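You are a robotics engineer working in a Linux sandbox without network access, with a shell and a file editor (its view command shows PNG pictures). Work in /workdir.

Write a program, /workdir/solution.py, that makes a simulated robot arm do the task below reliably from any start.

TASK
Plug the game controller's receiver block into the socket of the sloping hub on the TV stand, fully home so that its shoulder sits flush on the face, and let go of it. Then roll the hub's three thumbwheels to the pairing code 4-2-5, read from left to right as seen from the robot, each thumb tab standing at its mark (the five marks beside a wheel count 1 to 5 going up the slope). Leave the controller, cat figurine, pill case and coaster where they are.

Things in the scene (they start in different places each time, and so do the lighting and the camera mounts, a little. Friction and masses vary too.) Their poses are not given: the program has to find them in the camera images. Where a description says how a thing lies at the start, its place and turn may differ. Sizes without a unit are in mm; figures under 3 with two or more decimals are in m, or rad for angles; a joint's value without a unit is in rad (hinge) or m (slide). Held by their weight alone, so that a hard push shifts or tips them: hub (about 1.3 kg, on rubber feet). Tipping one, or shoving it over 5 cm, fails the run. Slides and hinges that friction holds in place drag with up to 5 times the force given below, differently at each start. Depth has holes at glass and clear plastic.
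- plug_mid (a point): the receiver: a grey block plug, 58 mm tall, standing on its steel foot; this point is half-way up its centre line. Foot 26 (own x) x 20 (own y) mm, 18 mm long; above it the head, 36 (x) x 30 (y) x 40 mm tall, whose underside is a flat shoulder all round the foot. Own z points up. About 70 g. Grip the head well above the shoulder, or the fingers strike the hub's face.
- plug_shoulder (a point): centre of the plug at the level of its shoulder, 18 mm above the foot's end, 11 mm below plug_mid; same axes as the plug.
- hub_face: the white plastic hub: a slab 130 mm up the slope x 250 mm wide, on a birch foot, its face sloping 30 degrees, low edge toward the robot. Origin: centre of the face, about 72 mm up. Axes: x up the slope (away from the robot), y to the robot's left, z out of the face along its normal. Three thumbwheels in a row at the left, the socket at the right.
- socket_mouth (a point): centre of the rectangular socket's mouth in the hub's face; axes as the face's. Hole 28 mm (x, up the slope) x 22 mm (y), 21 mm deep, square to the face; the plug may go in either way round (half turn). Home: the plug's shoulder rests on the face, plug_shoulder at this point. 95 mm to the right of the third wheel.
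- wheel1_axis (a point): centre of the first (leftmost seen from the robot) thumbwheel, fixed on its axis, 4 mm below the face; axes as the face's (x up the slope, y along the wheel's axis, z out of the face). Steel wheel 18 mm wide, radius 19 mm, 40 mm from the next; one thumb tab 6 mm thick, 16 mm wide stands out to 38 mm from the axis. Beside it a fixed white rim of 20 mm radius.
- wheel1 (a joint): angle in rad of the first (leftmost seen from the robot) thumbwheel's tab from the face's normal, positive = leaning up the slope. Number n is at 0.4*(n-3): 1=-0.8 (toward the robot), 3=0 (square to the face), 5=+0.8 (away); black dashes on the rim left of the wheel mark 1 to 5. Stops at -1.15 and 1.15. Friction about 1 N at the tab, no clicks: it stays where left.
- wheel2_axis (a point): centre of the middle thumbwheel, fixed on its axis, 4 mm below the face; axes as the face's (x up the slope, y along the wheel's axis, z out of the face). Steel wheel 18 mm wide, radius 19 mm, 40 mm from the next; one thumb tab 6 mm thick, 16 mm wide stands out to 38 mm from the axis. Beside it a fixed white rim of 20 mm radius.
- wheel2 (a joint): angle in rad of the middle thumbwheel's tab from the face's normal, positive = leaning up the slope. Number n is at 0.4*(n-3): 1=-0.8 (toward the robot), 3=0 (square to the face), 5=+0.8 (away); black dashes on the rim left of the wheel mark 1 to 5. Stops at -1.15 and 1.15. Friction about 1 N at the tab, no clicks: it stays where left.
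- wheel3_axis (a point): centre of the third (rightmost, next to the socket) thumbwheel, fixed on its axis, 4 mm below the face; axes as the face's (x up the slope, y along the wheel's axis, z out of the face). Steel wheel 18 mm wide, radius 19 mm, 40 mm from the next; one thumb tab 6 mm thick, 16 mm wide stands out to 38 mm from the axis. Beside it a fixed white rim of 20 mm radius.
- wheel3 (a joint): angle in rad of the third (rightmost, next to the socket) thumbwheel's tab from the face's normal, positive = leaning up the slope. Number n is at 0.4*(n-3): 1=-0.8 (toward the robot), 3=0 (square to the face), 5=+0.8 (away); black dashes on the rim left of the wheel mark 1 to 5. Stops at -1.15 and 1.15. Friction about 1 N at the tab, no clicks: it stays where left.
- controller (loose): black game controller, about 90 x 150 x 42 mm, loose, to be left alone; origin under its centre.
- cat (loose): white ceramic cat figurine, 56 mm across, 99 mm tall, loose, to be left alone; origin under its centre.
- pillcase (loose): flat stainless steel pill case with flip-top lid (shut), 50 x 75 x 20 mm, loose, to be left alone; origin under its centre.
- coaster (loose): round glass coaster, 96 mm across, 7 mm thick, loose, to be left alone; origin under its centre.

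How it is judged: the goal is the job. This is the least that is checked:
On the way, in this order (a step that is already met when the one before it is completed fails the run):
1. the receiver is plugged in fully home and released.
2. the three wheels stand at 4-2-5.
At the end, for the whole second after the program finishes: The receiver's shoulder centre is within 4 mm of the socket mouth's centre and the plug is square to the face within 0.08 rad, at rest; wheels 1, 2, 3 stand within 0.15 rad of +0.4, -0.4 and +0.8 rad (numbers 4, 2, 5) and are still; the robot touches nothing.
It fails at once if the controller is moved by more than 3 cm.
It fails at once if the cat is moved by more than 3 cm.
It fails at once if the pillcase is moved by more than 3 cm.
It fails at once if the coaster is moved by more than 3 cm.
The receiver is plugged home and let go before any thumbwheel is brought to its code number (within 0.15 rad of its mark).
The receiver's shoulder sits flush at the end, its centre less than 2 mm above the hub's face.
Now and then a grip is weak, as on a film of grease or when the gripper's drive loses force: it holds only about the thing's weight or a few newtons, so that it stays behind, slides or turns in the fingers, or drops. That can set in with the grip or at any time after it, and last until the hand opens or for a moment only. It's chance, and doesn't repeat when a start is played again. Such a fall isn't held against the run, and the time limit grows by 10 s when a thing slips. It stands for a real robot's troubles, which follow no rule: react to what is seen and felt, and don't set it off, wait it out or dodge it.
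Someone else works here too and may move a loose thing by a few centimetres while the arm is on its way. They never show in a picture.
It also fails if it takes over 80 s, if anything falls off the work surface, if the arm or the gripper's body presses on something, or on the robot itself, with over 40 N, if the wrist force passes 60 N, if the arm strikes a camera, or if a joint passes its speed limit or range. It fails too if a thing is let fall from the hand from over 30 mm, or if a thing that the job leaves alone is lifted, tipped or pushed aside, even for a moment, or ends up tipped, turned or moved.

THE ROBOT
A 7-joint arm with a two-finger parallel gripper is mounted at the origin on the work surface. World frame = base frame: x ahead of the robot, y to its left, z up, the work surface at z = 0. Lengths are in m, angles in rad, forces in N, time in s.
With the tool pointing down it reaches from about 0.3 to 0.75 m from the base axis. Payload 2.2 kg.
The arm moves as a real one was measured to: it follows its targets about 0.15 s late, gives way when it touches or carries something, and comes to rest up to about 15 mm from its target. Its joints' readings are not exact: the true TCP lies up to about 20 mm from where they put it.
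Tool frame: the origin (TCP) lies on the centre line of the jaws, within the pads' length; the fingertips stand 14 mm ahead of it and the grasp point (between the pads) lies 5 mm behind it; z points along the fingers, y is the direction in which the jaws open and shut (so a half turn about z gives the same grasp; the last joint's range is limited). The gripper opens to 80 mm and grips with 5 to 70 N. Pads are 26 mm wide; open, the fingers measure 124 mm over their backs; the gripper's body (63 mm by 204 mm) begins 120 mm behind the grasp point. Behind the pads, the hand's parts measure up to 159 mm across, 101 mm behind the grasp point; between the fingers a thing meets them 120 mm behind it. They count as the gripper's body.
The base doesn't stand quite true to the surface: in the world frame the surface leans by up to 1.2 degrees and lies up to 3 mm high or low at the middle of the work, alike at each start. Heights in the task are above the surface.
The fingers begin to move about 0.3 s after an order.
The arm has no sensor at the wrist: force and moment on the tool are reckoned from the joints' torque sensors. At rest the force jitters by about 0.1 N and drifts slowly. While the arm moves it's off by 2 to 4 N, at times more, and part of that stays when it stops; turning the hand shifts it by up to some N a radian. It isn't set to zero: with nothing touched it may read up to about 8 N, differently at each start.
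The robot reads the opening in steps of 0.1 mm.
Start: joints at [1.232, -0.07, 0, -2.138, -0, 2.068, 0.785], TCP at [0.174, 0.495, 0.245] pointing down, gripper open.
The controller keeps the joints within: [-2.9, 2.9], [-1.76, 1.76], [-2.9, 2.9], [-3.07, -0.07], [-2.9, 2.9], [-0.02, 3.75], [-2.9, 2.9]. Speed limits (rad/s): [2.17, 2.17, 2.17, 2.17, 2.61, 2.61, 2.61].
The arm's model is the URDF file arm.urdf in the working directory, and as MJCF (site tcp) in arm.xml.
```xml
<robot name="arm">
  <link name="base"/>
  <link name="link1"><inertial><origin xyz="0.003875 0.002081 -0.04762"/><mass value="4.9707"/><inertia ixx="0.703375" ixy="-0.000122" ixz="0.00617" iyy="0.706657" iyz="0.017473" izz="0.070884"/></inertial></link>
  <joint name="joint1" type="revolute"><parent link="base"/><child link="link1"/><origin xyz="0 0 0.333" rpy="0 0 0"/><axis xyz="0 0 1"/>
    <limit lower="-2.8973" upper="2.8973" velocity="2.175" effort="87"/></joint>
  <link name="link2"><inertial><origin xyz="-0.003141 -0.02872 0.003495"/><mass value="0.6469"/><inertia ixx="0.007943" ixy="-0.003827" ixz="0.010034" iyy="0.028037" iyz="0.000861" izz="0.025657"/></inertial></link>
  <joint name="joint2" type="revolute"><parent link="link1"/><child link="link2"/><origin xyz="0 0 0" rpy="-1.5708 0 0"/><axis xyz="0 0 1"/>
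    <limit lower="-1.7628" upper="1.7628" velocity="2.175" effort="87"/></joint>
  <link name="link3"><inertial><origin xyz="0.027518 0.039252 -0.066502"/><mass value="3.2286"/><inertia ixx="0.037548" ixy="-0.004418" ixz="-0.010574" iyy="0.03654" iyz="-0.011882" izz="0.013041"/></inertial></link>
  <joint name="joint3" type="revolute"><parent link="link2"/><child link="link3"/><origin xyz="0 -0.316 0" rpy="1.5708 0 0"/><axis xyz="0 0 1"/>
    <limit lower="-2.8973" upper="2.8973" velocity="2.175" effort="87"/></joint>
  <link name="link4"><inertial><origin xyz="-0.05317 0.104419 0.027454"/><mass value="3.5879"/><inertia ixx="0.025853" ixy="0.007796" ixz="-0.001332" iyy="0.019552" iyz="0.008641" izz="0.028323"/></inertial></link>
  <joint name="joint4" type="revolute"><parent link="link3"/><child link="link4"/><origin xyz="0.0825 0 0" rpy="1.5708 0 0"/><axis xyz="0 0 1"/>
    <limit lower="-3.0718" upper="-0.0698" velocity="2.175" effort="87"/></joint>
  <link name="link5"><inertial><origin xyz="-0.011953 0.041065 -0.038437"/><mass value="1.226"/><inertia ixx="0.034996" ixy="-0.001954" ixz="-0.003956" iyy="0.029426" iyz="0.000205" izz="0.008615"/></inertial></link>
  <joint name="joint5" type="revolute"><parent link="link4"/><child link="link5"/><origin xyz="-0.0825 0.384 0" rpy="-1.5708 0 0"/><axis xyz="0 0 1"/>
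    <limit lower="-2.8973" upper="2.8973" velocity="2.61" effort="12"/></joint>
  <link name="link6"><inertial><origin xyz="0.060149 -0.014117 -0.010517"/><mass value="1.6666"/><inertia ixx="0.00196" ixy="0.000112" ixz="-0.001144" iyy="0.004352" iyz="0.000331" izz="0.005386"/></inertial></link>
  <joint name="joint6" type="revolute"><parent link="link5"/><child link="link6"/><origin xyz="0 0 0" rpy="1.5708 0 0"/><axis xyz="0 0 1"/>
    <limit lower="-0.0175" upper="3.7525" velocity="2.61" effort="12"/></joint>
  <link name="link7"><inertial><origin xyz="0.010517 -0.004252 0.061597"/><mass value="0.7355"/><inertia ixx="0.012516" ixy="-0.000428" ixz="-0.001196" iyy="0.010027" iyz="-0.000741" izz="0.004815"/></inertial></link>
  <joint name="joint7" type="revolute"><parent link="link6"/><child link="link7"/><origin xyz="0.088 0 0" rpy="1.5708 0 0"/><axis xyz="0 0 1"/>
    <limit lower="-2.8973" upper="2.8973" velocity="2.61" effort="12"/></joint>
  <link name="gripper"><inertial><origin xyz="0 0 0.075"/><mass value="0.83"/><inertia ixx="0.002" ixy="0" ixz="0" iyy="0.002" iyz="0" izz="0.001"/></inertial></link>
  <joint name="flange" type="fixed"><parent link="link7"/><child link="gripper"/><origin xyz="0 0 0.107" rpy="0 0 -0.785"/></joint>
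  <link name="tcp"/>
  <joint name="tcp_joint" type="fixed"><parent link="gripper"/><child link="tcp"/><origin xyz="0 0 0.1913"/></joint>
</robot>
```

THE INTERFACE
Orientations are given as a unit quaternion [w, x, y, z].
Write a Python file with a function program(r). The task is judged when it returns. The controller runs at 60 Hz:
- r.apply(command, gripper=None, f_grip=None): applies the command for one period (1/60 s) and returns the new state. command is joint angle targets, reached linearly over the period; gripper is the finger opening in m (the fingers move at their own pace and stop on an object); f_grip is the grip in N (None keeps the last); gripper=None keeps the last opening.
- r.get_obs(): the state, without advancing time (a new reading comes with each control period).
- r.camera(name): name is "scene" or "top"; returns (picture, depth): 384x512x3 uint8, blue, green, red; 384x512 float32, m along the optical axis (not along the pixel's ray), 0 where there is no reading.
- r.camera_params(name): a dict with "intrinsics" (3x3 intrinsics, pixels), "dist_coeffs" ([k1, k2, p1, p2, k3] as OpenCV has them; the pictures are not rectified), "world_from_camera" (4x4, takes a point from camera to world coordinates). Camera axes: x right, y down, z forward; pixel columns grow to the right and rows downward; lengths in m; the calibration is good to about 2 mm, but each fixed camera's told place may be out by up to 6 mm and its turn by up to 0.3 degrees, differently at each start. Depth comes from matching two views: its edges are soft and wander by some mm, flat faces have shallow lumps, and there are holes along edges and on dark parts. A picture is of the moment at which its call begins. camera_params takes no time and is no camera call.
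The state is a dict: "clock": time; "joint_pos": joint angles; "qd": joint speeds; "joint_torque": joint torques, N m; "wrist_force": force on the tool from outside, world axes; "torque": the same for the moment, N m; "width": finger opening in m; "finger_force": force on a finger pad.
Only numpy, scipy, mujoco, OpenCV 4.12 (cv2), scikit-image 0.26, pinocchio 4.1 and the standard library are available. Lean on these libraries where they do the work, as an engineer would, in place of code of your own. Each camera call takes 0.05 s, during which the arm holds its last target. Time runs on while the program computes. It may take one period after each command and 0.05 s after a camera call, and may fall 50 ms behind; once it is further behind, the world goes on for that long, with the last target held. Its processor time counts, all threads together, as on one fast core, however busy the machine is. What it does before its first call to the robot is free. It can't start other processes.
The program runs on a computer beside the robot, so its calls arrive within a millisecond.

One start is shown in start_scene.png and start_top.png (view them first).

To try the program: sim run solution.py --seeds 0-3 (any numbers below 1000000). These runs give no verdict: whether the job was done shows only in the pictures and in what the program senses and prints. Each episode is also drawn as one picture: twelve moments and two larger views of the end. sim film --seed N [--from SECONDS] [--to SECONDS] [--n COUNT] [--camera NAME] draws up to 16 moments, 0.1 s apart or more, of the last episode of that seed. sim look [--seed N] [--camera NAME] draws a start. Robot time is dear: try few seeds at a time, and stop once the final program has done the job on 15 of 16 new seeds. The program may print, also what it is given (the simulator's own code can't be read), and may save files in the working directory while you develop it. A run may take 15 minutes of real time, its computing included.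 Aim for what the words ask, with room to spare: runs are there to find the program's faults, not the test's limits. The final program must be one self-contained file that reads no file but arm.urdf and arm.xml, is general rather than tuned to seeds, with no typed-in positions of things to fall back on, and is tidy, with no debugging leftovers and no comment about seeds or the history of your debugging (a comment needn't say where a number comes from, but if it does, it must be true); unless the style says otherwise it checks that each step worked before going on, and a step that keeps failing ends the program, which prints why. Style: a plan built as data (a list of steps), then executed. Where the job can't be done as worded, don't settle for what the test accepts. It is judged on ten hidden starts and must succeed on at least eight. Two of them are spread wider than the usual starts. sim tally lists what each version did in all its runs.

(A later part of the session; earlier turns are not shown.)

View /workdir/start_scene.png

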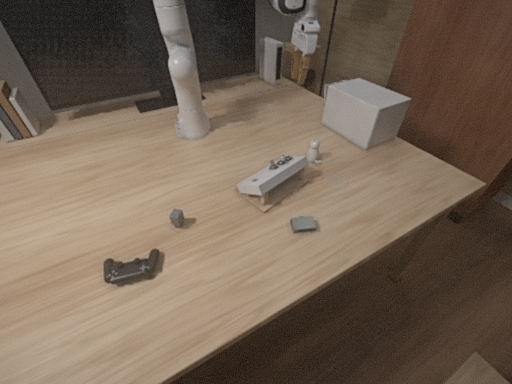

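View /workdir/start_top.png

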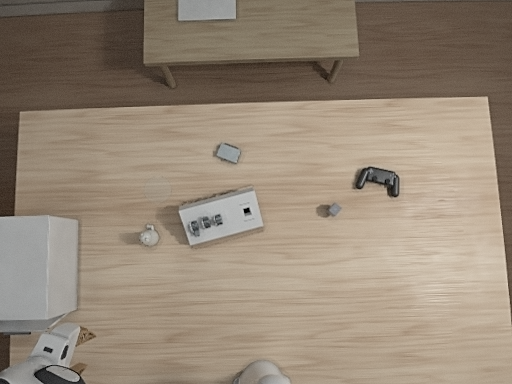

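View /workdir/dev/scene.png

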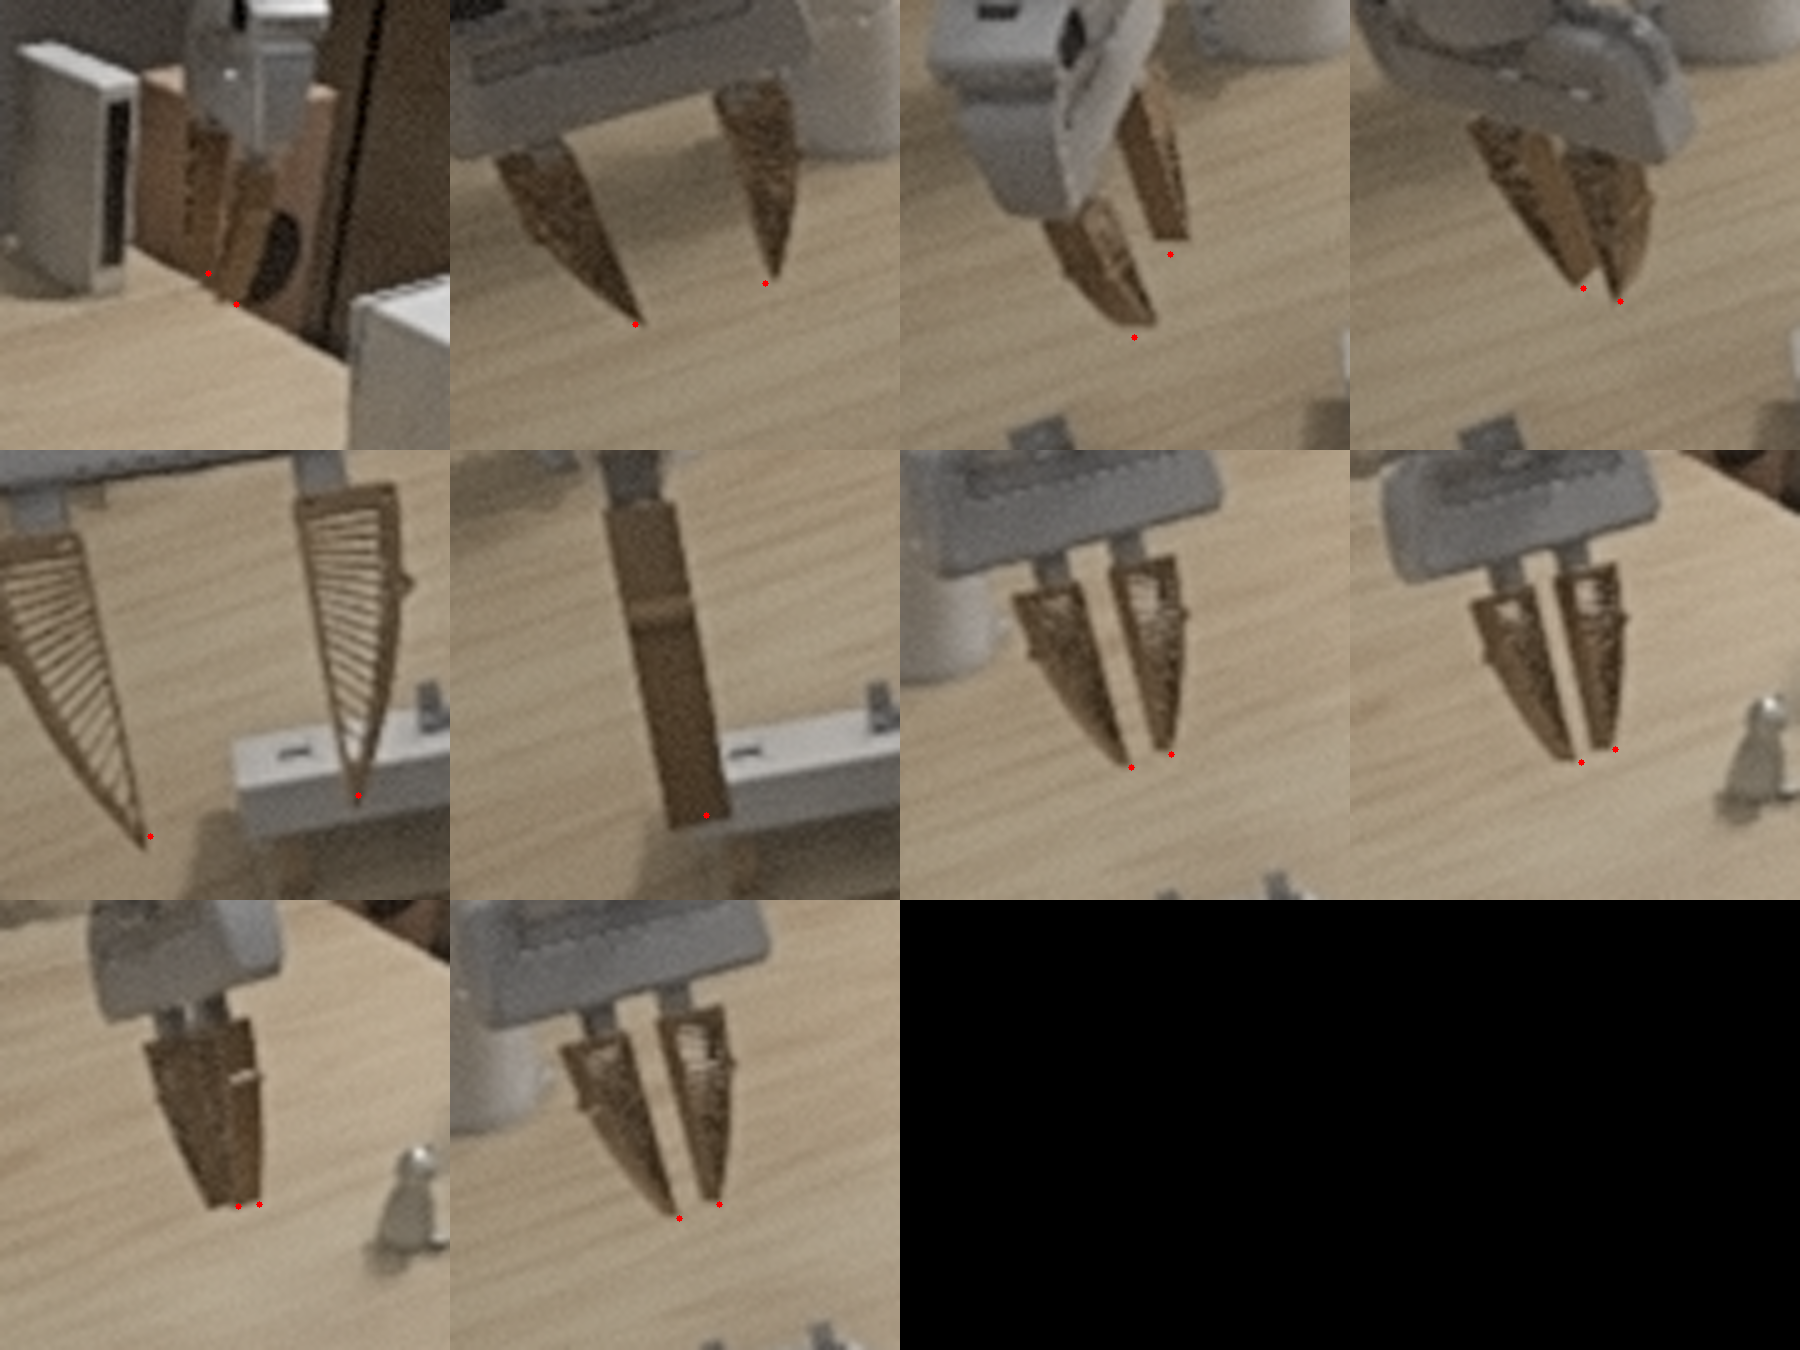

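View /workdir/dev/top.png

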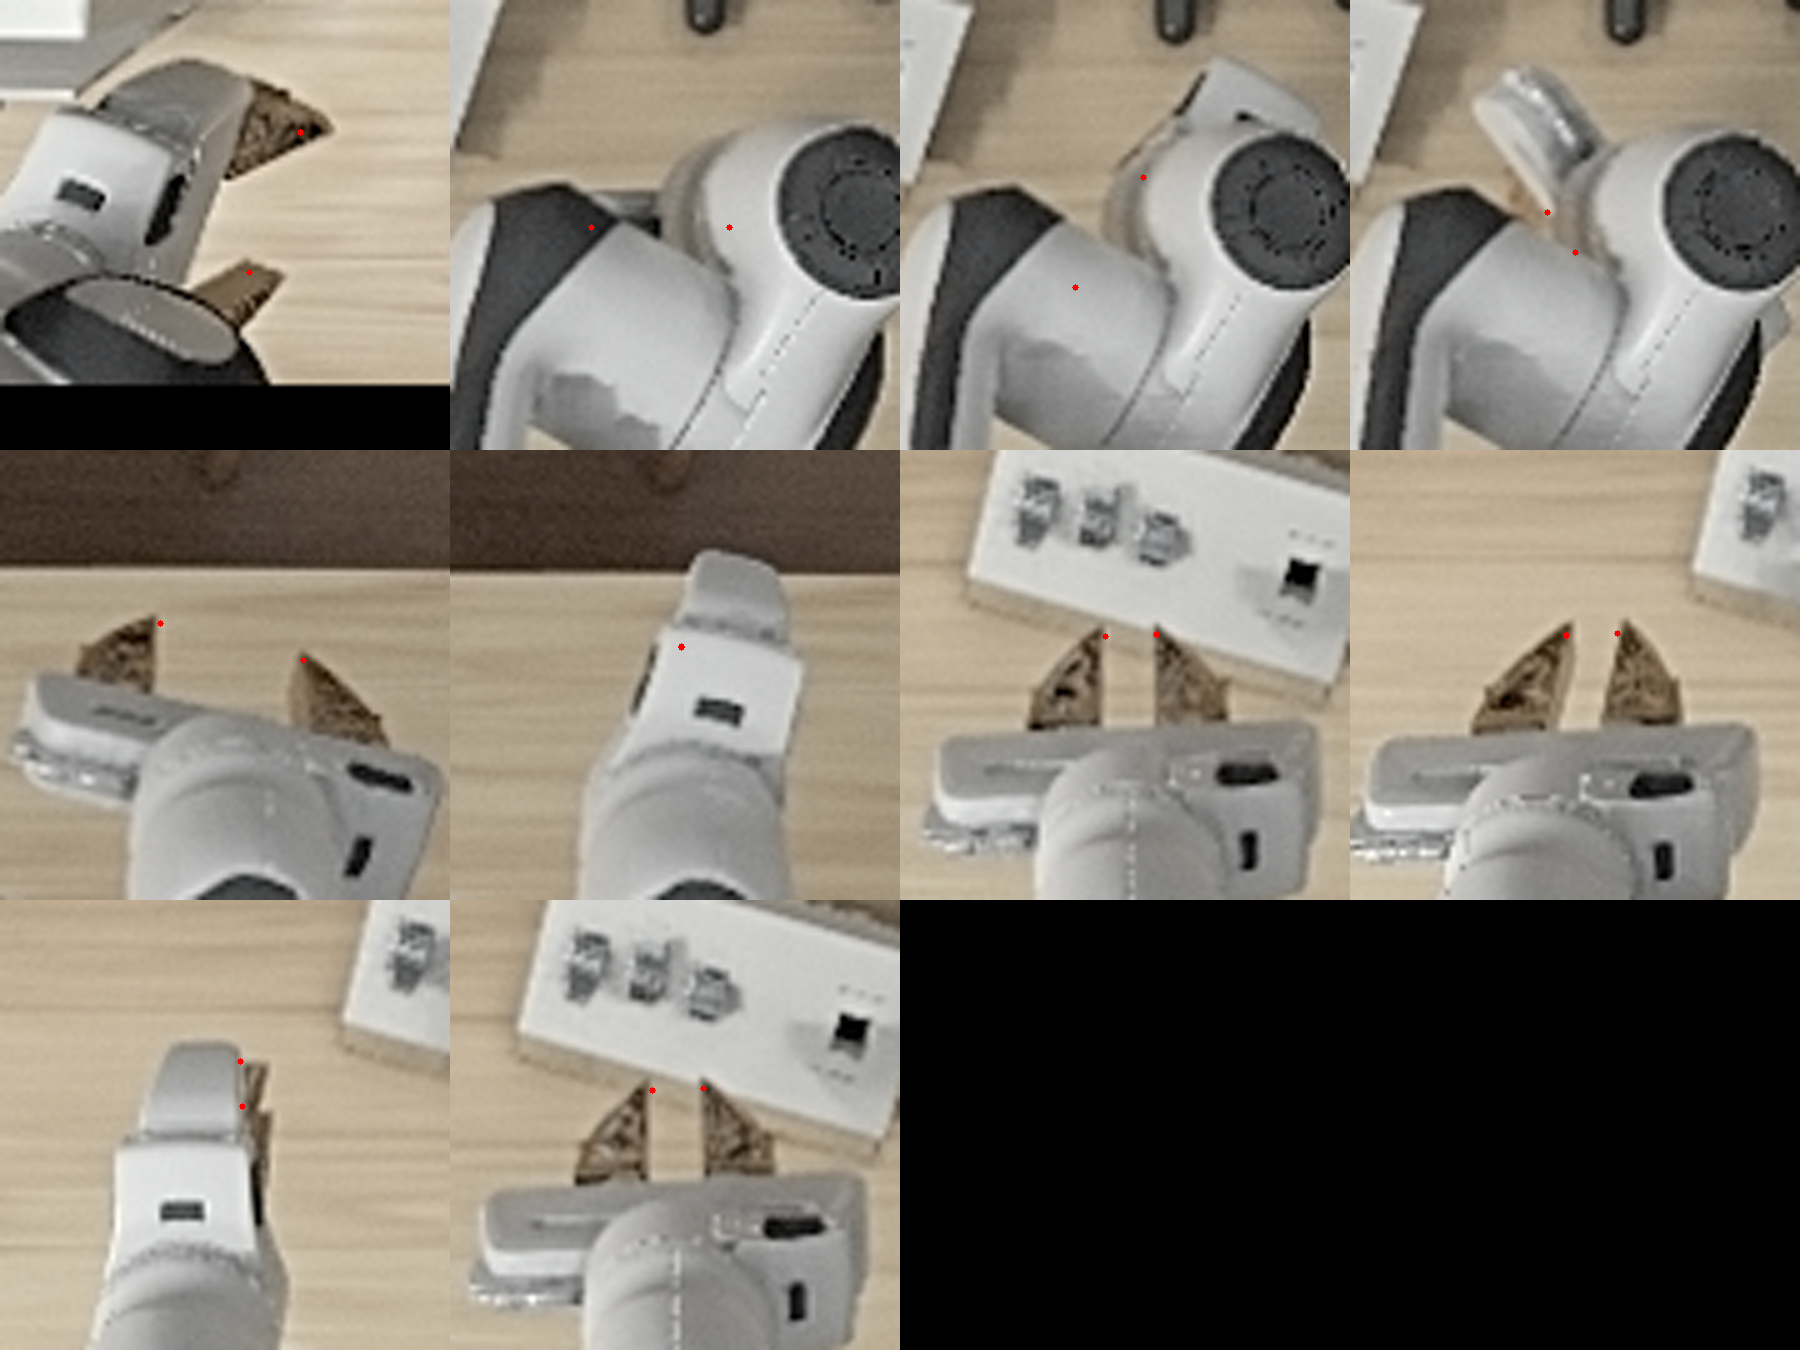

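```bash
cd /workdir; cat > dev/ident.py <<'E'
import pickle,numpy as np,sys
sys.path.insert(0,'dev');from explore import *
from scipy.signal import savgol_filter as sg
np.set_printoptions(precision=3,suppress=True,linewidth=200)
log,shots,P=pickle.load(open('dev/ex.pkl','rb'))
t=np.array([o['clock'] for q,o in log]);Q=np.array([o['joint_pos'] for q,o in log]);U=np.array([q for q,o in log]);TQ=np.array([o['joint_torque'] for q,o in log])
T=np.arange(t[0],t[-1],1/60);I=lambda A,T:np.array([np.interp(T,t,a) for a in A.T]).T
Q=I(Q,T);V=sg(Q,9,3,deriv=1,delta=1/60,axis=0);A=sg(Q,11,3,deriv=2,delta=1/60,axis=0);TQ=I(TQ,T)
tau=[];Js=[];G=[]
for q,v,a in zip(Q,V,A):
    Js.append(fk(q)[2]);o=np.zeros(7);g=np.zeros(7)
    d.qvel[:]=0;d.qacc[:]=0;mujoco.mj_inverse(m,d);g=d.qfrc_inverse.copy()
    d.qvel[:]=v;d.qacc[:]=a;mujoco.mj_inverse(m,d);tau.append(d.qfrc_inverse-g);G.append(g)
tau=np.array(tau);Js=np.array(Js);G=np.array(G)
for dl in (0,.017,.033,.05,.067,.083,.1):
    E=I(U,T-dl)-Q;X=[];Y=[]
    for k in range(len(T)):
        J=Js[k];Jl=J[:3].T@J[:3];Jr=J[3:].T@J[3:]
        x=np.hstack([np.diag(E[k]),-np.diag(V[k]),-np.diag(np.sign(V[k])),np.c_[Jl@E[k],Jr@E[k],-Jl@V[k],-Jr@V[k]],np.eye(7)])
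        ok=abs(V[k])>.02;X.append(x[ok]);Y.append(tau[k][ok])
    X=np.vstack(X);Y=np.concatenate(Y);c=np.linalg.lstsq(X,Y,rcond=None)[0]
    print(dl,np.std(X@c-Y),Y.std(),'\n',c[:7],c[7:14],'\n',c[14:21],c[21:25],c[25:])
print((TQ-G)[::60])
E
python dev/ident.py
```

```text
0 0.29853102745623145 0.6558861806308816 
 [53.044 42.946  8.666  3.25   8.651 17.74   1.266] [8.015 8.4   1.639 1.378 1.355 3.231 0.226] 
 [ 0.636  0.55  -0.308  0.256  0.189  0.516  0.046] [151.976   0.717  17.8     0.132] [-0.127  0.584 -0.048 -0.548 -0.025 -0.066 -0.013]
0.017 0.3113159255268714 0.6558861806308816 
 [63.628 46.968  9.411  4.613 11.054 21.257  1.52 ] [8.645 8.443 1.483 1.682 1.562 3.362 0.242] 
 [ 0.707  0.608 -0.281  0.298  0.234  0.622  0.055] [171.22    0.921  17.337   0.163] [-0.166  0.653 -0.051 -0.6   -0.027 -0.069 -0.015]
0.033 0.32840535647971336 0.6558861806308816 
 [74.271 51.025 10.106  6.136 14.039 24.934  1.82 ] [8.997 8.408 1.286 1.98  1.776 3.424 0.258] 
 [ 0.777  0.667 -0.252  0.344  0.289  0.732  0.064] [192.69    1.06   16.653   0.177] [-0.206  0.725 -0.056 -0.655 -0.027 -0.072 -0.017]
0.05 0.35288477184123596 0.6558861806308816 
 [83.511 55.457 10.743  7.841 16.399 29.436  1.95 ] [8.78  8.254 0.871 2.265 1.813 3.442 0.241] 
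 [ 0.836  0.732 -0.218  0.404  0.331  0.859  0.06 ] [220.941   0.722  15.756   0.118] [-0.251  0.807 -0.07  -0.722 -0.02  -0.074 -0.016]
0.067 0.38255885166140335 0.6558861806308816 
 [84.153 59.754 11.228  9.067  7.424 35.313  0.465] [ 7.471  7.937 -0.134  2.42   0.714  3.497  0.051] 
 [ 0.831  0.793 -0.179  0.477  0.153  0.987 -0.018] [258.633  -1.675  15.027  -0.206] [-0.293  0.883 -0.114 -0.788  0.021 -0.072  0.006]
0.083 0.4099355713185218 0.6558861806308816 
 [ 71.566  63.539  11.503   9.439 -18.075  42.18   -3.24 ] [ 5.245  7.473 -1.363  2.414 -1.372  3.548 -0.286] 
 [ 0.731  0.843 -0.146  0.553 -0.34   1.091 -0.188] [300.669  -6.523  14.103  -0.742] [-0.319  0.933 -0.186 -0.837  0.1   -0.064  0.054]
0.1 0.4348490055598674 0.6558861806308816 
 [ 51.483  66.987  11.35   10.077 -26.243  47.25   -4.486] [ 2.972  6.807 -1.63   2.412 -1.563  3.172 -0.334] 
 [ 0.586  0.882 -0.131  0.609 -0.497  1.176 -0.271] [331.364  -9.567  10.714  -0.907] [-0.32   0.973 -0.23  -0.869  0.157 -0.057  0.081]
[[ 0.513 -1.426  0.528  0.498  0.256 -0.256 -0.298]
 [ 2.321 -2.103  2.399 -0.391  0.64  -1.821  0.215]
 [-1.725 -0.612 -2.046  1.881  0.065  1.035 -0.716]
 [ 1.932 -1.     2.58  -0.561 -0.222 -1.005 -0.865]
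 [ 0.005 -0.732  0.94   0.     0.138 -0.788 -0.615]
 [-1.203  0.573 -0.281 -2.713 -0.069 -0.735 -0.838]
 [-1.7   -1.285 -0.667 -0.138 -0.326  0.465 -0.693]
 [-1.677 -0.845 -0.763 -0.762 -0.235  0.154  0.256]
 [ 3.128 -0.247  4.1   -2.829  1.002 -0.884 -0.144]
 [ 3.296 -0.243  4.245 -3.05   1.155 -1.167  0.124]
 [ 6.187 -0.446  5.696 -0.582  0.86  -0.623 -0.878]
 [ 4.719 -1.181  3.563  1.147  0.774  0.563 -0.709]
 [ 4.362 -0.805  3.141  0.942  0.641  0.525 -0.809]
 [-0.473 -2.472 -1.332  2.841  0.85   1.092 -0.313]
 [-1.241 -2.75  -2.08   4.11   0.267  2.059 -0.532]
 [ 1.116 -8.116  0.402  1.581  0.54   1.698  0.504]
 [ 1.584  0.469  0.682 -2.481 -0.123 -0.48   0.127]
 [ 2.985 -0.809  1.453 -2.505  0.07  -0.253  0.133]
 [ 3.339  0.748  2.71  -0.303 -0.738 -0.75   0.142]
 [ 2.899 -0.145  1.355  0.58  -0.767 -0.362  0.403]
 [ 1.741 -0.112  0.378  0.764 -0.321 -0.531 -0.669]
 [-0.602 -0.964 -1.729  2.638 -0.633 -0.843 -0.465]
 [-3.313 -1.97  -3.474  3.098  0.976 -0.762  0.39 ]
 [ 1.017 -0.23   0.845 -3.109  0.468 -0.22   0.179]
 [ 1.717 -1.466  1.901 -2.291  0.638  0.097  0.204]
 [ 1.12   0.041  1.209  0.549  0.832  0.556  0.374]
 [ 1.88  -1.328  2.029 -1.539  0.609 -0.086  0.414]
 [ 0.536  0.493  0.835 -0.475  0.817 -0.024  0.402]
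 [ 3.261  0.381  2.481 -0.275 -0.845  0.187  0.195]
 [ 1.194  0.651  0.862 -0.618  0.528 -0.076 -0.6  ]
 [ 2.78   1.094  2.091 -1.33  -0.931 -0.361  0.119]
 [ 3.018 -1.628  2.191 -0.456 -0.852 -1.151  0.269]
 [ 2.453  0.583  1.578 -2.303 -0.914 -0.072  0.221]
 [ 3.205 -0.806  2.418 -1.109 -0.984 -1.133  0.128]]
```

```bash
cd /workdir; cat > dev/twin.py <<'E'
import pickle,numpy as np,sys,mujoco
class Twin:
    def __init__(s,x,q0,sub=6):
        s.m=m=mujoco.MjModel.from_xml_path('/workdir/arm.xml');s.d=mujoco.MjData(m);m.opt.gravity[:]=0;s.sub=sub;m.opt.timestep=1/60/sub
        e=np.exp(x[:26]);s.K=e[:7];m.dof_damping[:]=e[7:14];m.dof_frictionloss[:]=e[14:21];s.Kx=np.repeat(e[21:23],3);s.Dx=np.repeat(e[23:25],3);s.dl=e[25];s.b=x[26:33]
        m.dof_solimp[:,0]=.99;m.dof_solimp[:,1]=.999;m.dof_solref[:,0]=.006
        s.d.qpos[:]=q0;s.h=[q0.copy()]*20;s.J=np.zeros((6,7));mujoco.mj_forward(m,s.d);s.ext=None
    def step(s,u):
        s.h=s.h[1:]+[u.copy()];d=s.d
        mujoco.mj_jacSite(s.m,d,s.J[:3],s.J[3:],0);J=s.J;K=np.diag(s.K)+J.T@(s.Kx[:,None]*J);D=J.T@(s.Dx[:,None]*J)
        for i in range(s.sub):
            f=18+(i+1)/s.sub-s.dl*60;k=int(f);a=f-k;u=s.h[k]*(1-a)+s.h[min(k+1,19)]*a
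            d.qfrc_applied[:]=K@(u-d.qpos)-D@d.qvel+s.b
            if s.ext: d.qfrc_applied[:]+=J[:3].T@s.ext(d.site_xpos[0],J[:3]@d.qvel)
            mujoco.mj_step(s.m,d)
        return d.qpos.copy()
if __name__=='__main__':
    np.set_printoptions(precision=3,suppress=True,linewidth=200)
    log,shots,P=pickle.load(open('dev/ex.pkl','rb'))
    k=np.round(np.array([o['clock'] for q,o in log])*60).astype(int);Q=np.array([o['joint_pos'] for q,o in log]);U=np.array([q for q,o in log])
    UU=U[np.clip(np.searchsorted(k,np.arange(k[0],k[-1]+1),side='right')-1,0,None)]
    x0=np.r_[np.log([40,30,50,25,35,25,10,4,6,5,5,3,2,1,.8,.8,.6,.6,.5,.5,.3,400,15,37,2,.02]),np.zeros(7)]
    def res(x):
        t=Twin(x,Q[0]);S=np.array([t.step(u) for u in UU]);return np.r_[(S[k-k[0]]-Q)[::3].ravel()*1e3,(x-x0)*10]
    from multiprocessing import Pool
    x=x0.copy()
    with Pool(4) as p:
      for it in range(9):
        r=res(x);print(it,r[:-33].reshape(-1,7).std(0))
        J=(np.array(p.map(res,[x+.02*e for e in np.eye(33)]))-r).T/.02
        s=np.linalg.solve(J.T@J+300*np.eye(33),-J.T@r);x+=s*min(1,.6/abs(s).max())
    print(np.exp(x[:26]),x[26:]);np.save('dev/twin.npy',x)
E
OMP_NUM_THREADS=1 python dev/twin.py
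```

```text
0 [ 9.186  3.963  8.172  4.651 11.139 11.053 36.039]
1 [ 5.346  3.071  5.936  3.417  7.474  8.167 22.605]
2 [2.184 2.764 3.296 3.28  2.578 4.07  4.531]
3 [1.985 2.246 3.333 3.409 1.238 2.607 2.749]
4 [1.741 2.044 2.785 3.337 0.957 2.451 2.324]
5 [1.78  2.162 2.753 3.317 1.168 2.369 2.312]
6 [1.774 2.104 2.716 3.306 0.994 2.308 2.351]
7 [1.798 2.128 2.718 3.286 1.33  2.284 2.409]
8 [1.908 2.084 2.708 3.269 1.017 2.234 2.357]
[ 57.539  35.625  15.428  42.845  70.465  47.236  21.733   4.115   6.447   5.594   6.315   5.368   2.304   1.758   1.156   0.886   0.719   0.921   1.553   1.649   0.971 549.042  25.309  25.116
   3.34    0.082] [-0.117  1.501  0.076 -1.723 -0.336 -0.598 -0.273]
```

```bash
cd /workdir; cat > dev/ctl.py <<'E'
import sys;sys.path.insert(0,'dev')
from twin import *;from explore import fk,ik,RR,Rot
np.set_printoptions(precision=2,suppress=True,linewidth=200)
x=np.load('dev/twin.npy');e=np.exp(x[:26]);Kq,Dq,Fr=e[:7],e[7:14],e[14:21];Kx=np.repeat(e[21:23],3);Dx=np.repeat(e[23:25],3)
q0=ik(np.array([.45,-.2,.2]),RR(0,.52),np.array([0,0,0,-2,0,2,.78]))
mjk=lambda n:(lambda s:s**3*(10-15*s+6*s*s))(np.arange(1,n+1)/n)
q1=ik(np.array([.55,0,.13]),RR(.2,.52),q0);p1=fk(q1)[0]
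ref=[q0+(q1-q0)*s for s in mjk(90)]+[q1]*60
for s in mjk(60): ref.append(ik(p1+s*np.array([.015,0,-.026]),RR(.2,.52),ref[-1]))
ref+=[ref[-1]]*40;p2=fk(ref[-1])[0];B=RR(.2,.52)
for t in np.arange(240)/60:
    a=12*np.sqrt(t+.05)-2.68;ref.append(ik(p2+B[:,:2]@[np.cos(a),np.sin(a)]*a*.00022,B,ref[-1]))
ref=np.array(ref)
def run(a):
    kp,ki,ff,fe,dith,sc=a
    y=x.copy();y[14:21]+=np.log(sc);tw=Twin(y,q0);q=q0;I=np.zeros(7);E=[]
    for i in range(60): q=tw.step(q0)
    for k in range(len(ref)):
        r=ref[k];v=(r-ref[max(k-1,0)])*60;er=ref[max(k-6,0)]-q;J=fk(q)[2]
        K=np.diag(Kq)+J.T@(Kx[:,None]*J);D=np.diag(Dq)+J.T@(Dx[:,None]*J)
        I+=ki*np.clip(er,-.01,.01)/60
        u=r+kp*er+I+np.linalg.solve(K,D@v+Fr*(ff*np.tanh(v/.004+fe*er/.002)+dith*np.sin(k*2*np.pi/6)))
        q=tw.step(u);A=fk(q);C=fk(ref[max(k-5,0)]);E.append(np.r_[(A[0]-C[0])*1e3,Rot.from_matrix(A[1]@C[1].T).magnitude()*1e3])
    E=np.array(E);n=np.linalg.norm(E[:,:3],axis=1)
    return a,np.array([n[:90].max(),n[105],n[120],n[149],n[150:210].max(),n[225],n[249],n[250:].mean(),n[250:].max(),E[149,3],E[250:,3].max()])
from multiprocessing import Pool
import itertools
L=[(kp,ki,ff,fe,di,sc) for (kp,ki) in((0,2),(.5,3),(1,4),(1,8)) for ff,fe,di in((0,0,0),(.8,0,0),(.7,1,0),(.5,1,.5),(0,0,1.),(.4,0,.8)) for sc in(.75,1.25)]
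for a,b in Pool(4).map(run,L):print(a,b)
E
OMP_NUM_THREADS=1 python dev/ctl.py
```

```text
(0, 2, 0, 0, 0, 0.75) [ 7.62  1.65  1.    1.02  7.27  0.67  0.65  1.9   3.06  1.51 13.8 ]
(0, 2, 0, 0, 0, 1.25) [10.08  1.98  1.52  0.99  8.49  0.53  0.49  2.52  4.94  1.5  19.99]
(0, 2, 0.8, 0, 0, 0.75) [6.88 2.66 1.9  1.51 5.01 2.76 1.13 1.06 2.83 2.96 7.9 ]
(0, 2, 0.8, 0, 0, 1.25) [ 6.6   3.1   1.3   1.01  8.01  1.15  1.17  1.57  3.05  3.77 11.8 ]
(0, 2, 0.7, 1, 0, 0.75) [6.97 2.79 2.19 1.29 4.41 0.39 0.79 0.59 0.91 1.05 2.33]
(0, 2, 0.7, 1, 0, 1.25) [ 6.53  1.46  0.94  0.84  7.4   0.91  0.91  1.69  2.71  2.57 11.32]
(0, 2, 0.5, 1, 0.5, 0.75) [6.99 2.03 1.39 1.   4.39 1.65 0.42 0.76 1.38 1.85 5.61]
(0, 2, 0.5, 1, 0.5, 1.25) [ 7.55  1.84  0.98  0.93  7.42  0.67  0.66  1.82  3.08  2.42 13.67]
(0, 2, 0, 0, 1.0, 0.75) [ 7.66  1.96  1.33  0.37  6.98  1.54  1.2   1.36  2.4   3.53 13.63]
(0, 2, 0, 0, 1.0, 1.25) [10.19  1.47  1.34  1.23  7.75  1.74  1.39  2.25  3.76  5.35 17.56]
(0, 2, 0.4, 0, 0.8, 0.75) [7.   2.57 1.22 0.5  5.94 2.   1.3  1.11 1.95 2.88 8.47]
(0, 2, 0.4, 0, 0.8, 1.25) [ 8.09  2.39  1.65  1.2   8.09  0.99  1.2   1.99  3.49  3.66 15.96]
(0.5, 3, 0, 0, 0, 0.75) [ 6.23  1.3   1.16  0.76  3.97  2.03  1.44  1.49  2.53  1.61 10.99]
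(0.5, 3, 0, 0, 0, 1.25) [ 8.1   1.38  1.41  0.55  4.2   3.15  1.78  1.97  3.42  1.46 14.88]
(0.5, 3, 0.8, 0, 0, 0.75) [4.42 0.9  0.9  0.79 3.79 0.75 0.88 0.87 1.71 1.61 2.31]
(0.5, 3, 0.8, 0, 0, 1.25) [4.96 0.92 0.93 0.92 4.36 2.19 1.71 1.47 2.8  1.06 8.99]
(0.5, 3, 0.7, 1, 0, 0.75) [4.49 1.09 0.88 0.85 3.99 2.06 0.27 0.48 1.03 0.89 2.5 ]
(0.5, 3, 0.7, 1, 0, 1.25) [5.38 0.97 0.98 0.49 3.91 1.66 0.71 1.32 2.24 1.03 7.34]
(0.5, 3, 0.5, 1, 0.5, 0.75) [4.54 0.9  0.8  0.47 3.78 1.1  0.76 0.61 1.09 1.05 5.26]
(0.5, 3, 0.5, 1, 0.5, 1.25) [ 6.25  1.37  1.12  0.66  4.17  2.15  1.25  1.47  2.44  1.3  12.72]
(0.5, 3, 0, 0, 1.0, 0.75) [ 6.16  0.83  0.2   0.34  4.06  1.89  0.61  1.01  1.97  0.57 11.37]
(0.5, 3, 0, 0, 1.0, 1.25) [ 8.09  1.19  0.67  0.17  4.11  2.8   2.32  1.75  3.02  3.56 15.92]
(0.5, 3, 0.4, 0, 0.8, 0.75) [4.54 0.93 0.37 0.27 3.8  1.6  0.34 0.8  1.56 0.56 6.94]
(0.5, 3, 0.4, 0, 0.8, 1.25) [ 6.61  1.43  1.3   0.61  4.1   2.77  2.08  1.55  2.43  2.87 14.06]
(1, 4, 0, 0, 0, 0.75) [5.43 3.85 1.08 0.59 5.73 0.46 0.4  1.13 2.33 2.99 8.32]
(1, 4, 0, 0, 0, 1.25) [ 7.09  2.05  1.88  0.65  8.24  0.92  0.88  1.55  2.89  3.22 14.87]
(1, 4, 0.8, 0, 0, 0.75) [4.   3.82 0.88 0.48 3.75 1.   0.38 1.78 3.47 1.59 7.57]
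(1, 4, 0.8, 0, 0, 1.25) [ 4.47  2.21  1.87  0.51  6.16  1.65  0.57  1.21  2.5   4.11 11.21]
(1, 4, 0.7, 1, 0, 0.75) [4.48 5.71 3.41 3.35 6.31 4.28 3.25 1.4  4.43 7.83 6.2 ]
(1, 4, 0.7, 1, 0, 1.25) [4.73 3.14 0.6  0.57 3.56 1.3  0.75 1.25 2.35 2.73 7.8 ]
(1, 4, 0.5, 1, 0.5, 0.75) [4.31 3.65 1.73 0.71 4.03 0.79 0.61 0.63 1.41 1.55 5.56]
(1, 4, 0.5, 1, 0.5, 1.25) [ 5.43  1.84  1.28  0.27  5.55  1.71  0.53  1.24  2.46  1.97 10.74]
(1, 4, 0, 0, 1.0, 0.75) [ 5.4   1.62  0.32  0.31  4.64  0.54  0.08  0.82  1.45  0.3  10.18]
(1, 4, 0, 0, 1.0, 1.25) [ 7.03  1.88  1.7   0.74  7.64  1.69  0.65  1.22  2.05  3.03 13.31]
(1, 4, 0.4, 0, 0.8, 0.75) [4.2  1.69 0.32 0.41 3.93 0.62 0.21 0.71 1.52 0.3  7.81]
(1, 4, 0.4, 0, 0.8, 1.25) [ 5.75  1.8   1.36  0.32  6.86  1.59  0.7   1.1   1.96  3.41 12.59]
(1, 8, 0, 0, 0, 0.75) [ 7.96  8.21  7.51  8.29 12.72  8.47  9.99  9.29 17.88 16.77 28.26]
(1, 8, 0, 0, 0, 1.25) [ 7.6   5.59  5.05  2.73  7.88  4.    4.47  1.98  4.29  5.9  16.56]
(1, 8, 0.8, 0, 0, 0.75) [ 6.1   8.56  7.26  9.39 14.83  9.06 10.83  7.   14.56  9.51 31.04]
(1, 8, 0.8, 0, 0, 1.25) [ 8.27  6.75  5.03  2.06  7.66  2.8   2.8   2.11  3.89  2.58 10.32]
(1, 8, 0.7, 1, 0, 0.75) [  7.21  12.85  13.11  15.04  21.34  25.18   7.25  43.54 127.44  10.49 157.37]
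(1, 8, 0.7, 1, 0, 1.25) [ 8.04  7.2   5.46  5.68 10.37  6.28  6.01  3.98 13.63  9.6  21.94]
(1, 8, 0.5, 1, 0.5, 0.75) [ 7.28  9.53  7.92  9.11 10.33  7.32  7.16 10.16 18.23 10.21 25.83]
(1, 8, 0.5, 1, 0.5, 1.25) [ 7.43  6.92  3.78  0.35  7.53  1.56  1.94  1.45  3.1   0.66 11.22]
(1, 8, 0, 0, 1.0, 0.75) [ 7.98  8.    6.88  6.08  7.18  3.49  0.87  1.1   2.05  8.46 12.25]
(1, 8, 0, 0, 1.0, 1.25) [ 7.61  5.93  3.86  1.09  6.81  0.62  0.53  1.35  2.73  1.33 15.98]
(1, 8, 0.4, 0, 0.8, 0.75) [ 6.67  7.86  6.85  6.11  8.2   6.88  3.88  2.09  6.54  8.96 10.34]
(1, 8, 0.4, 0, 0.8, 1.25) [ 7.39  6.45  4.52  1.27  4.73  0.83  0.51  1.2   2.93  2.11 15.97]
```

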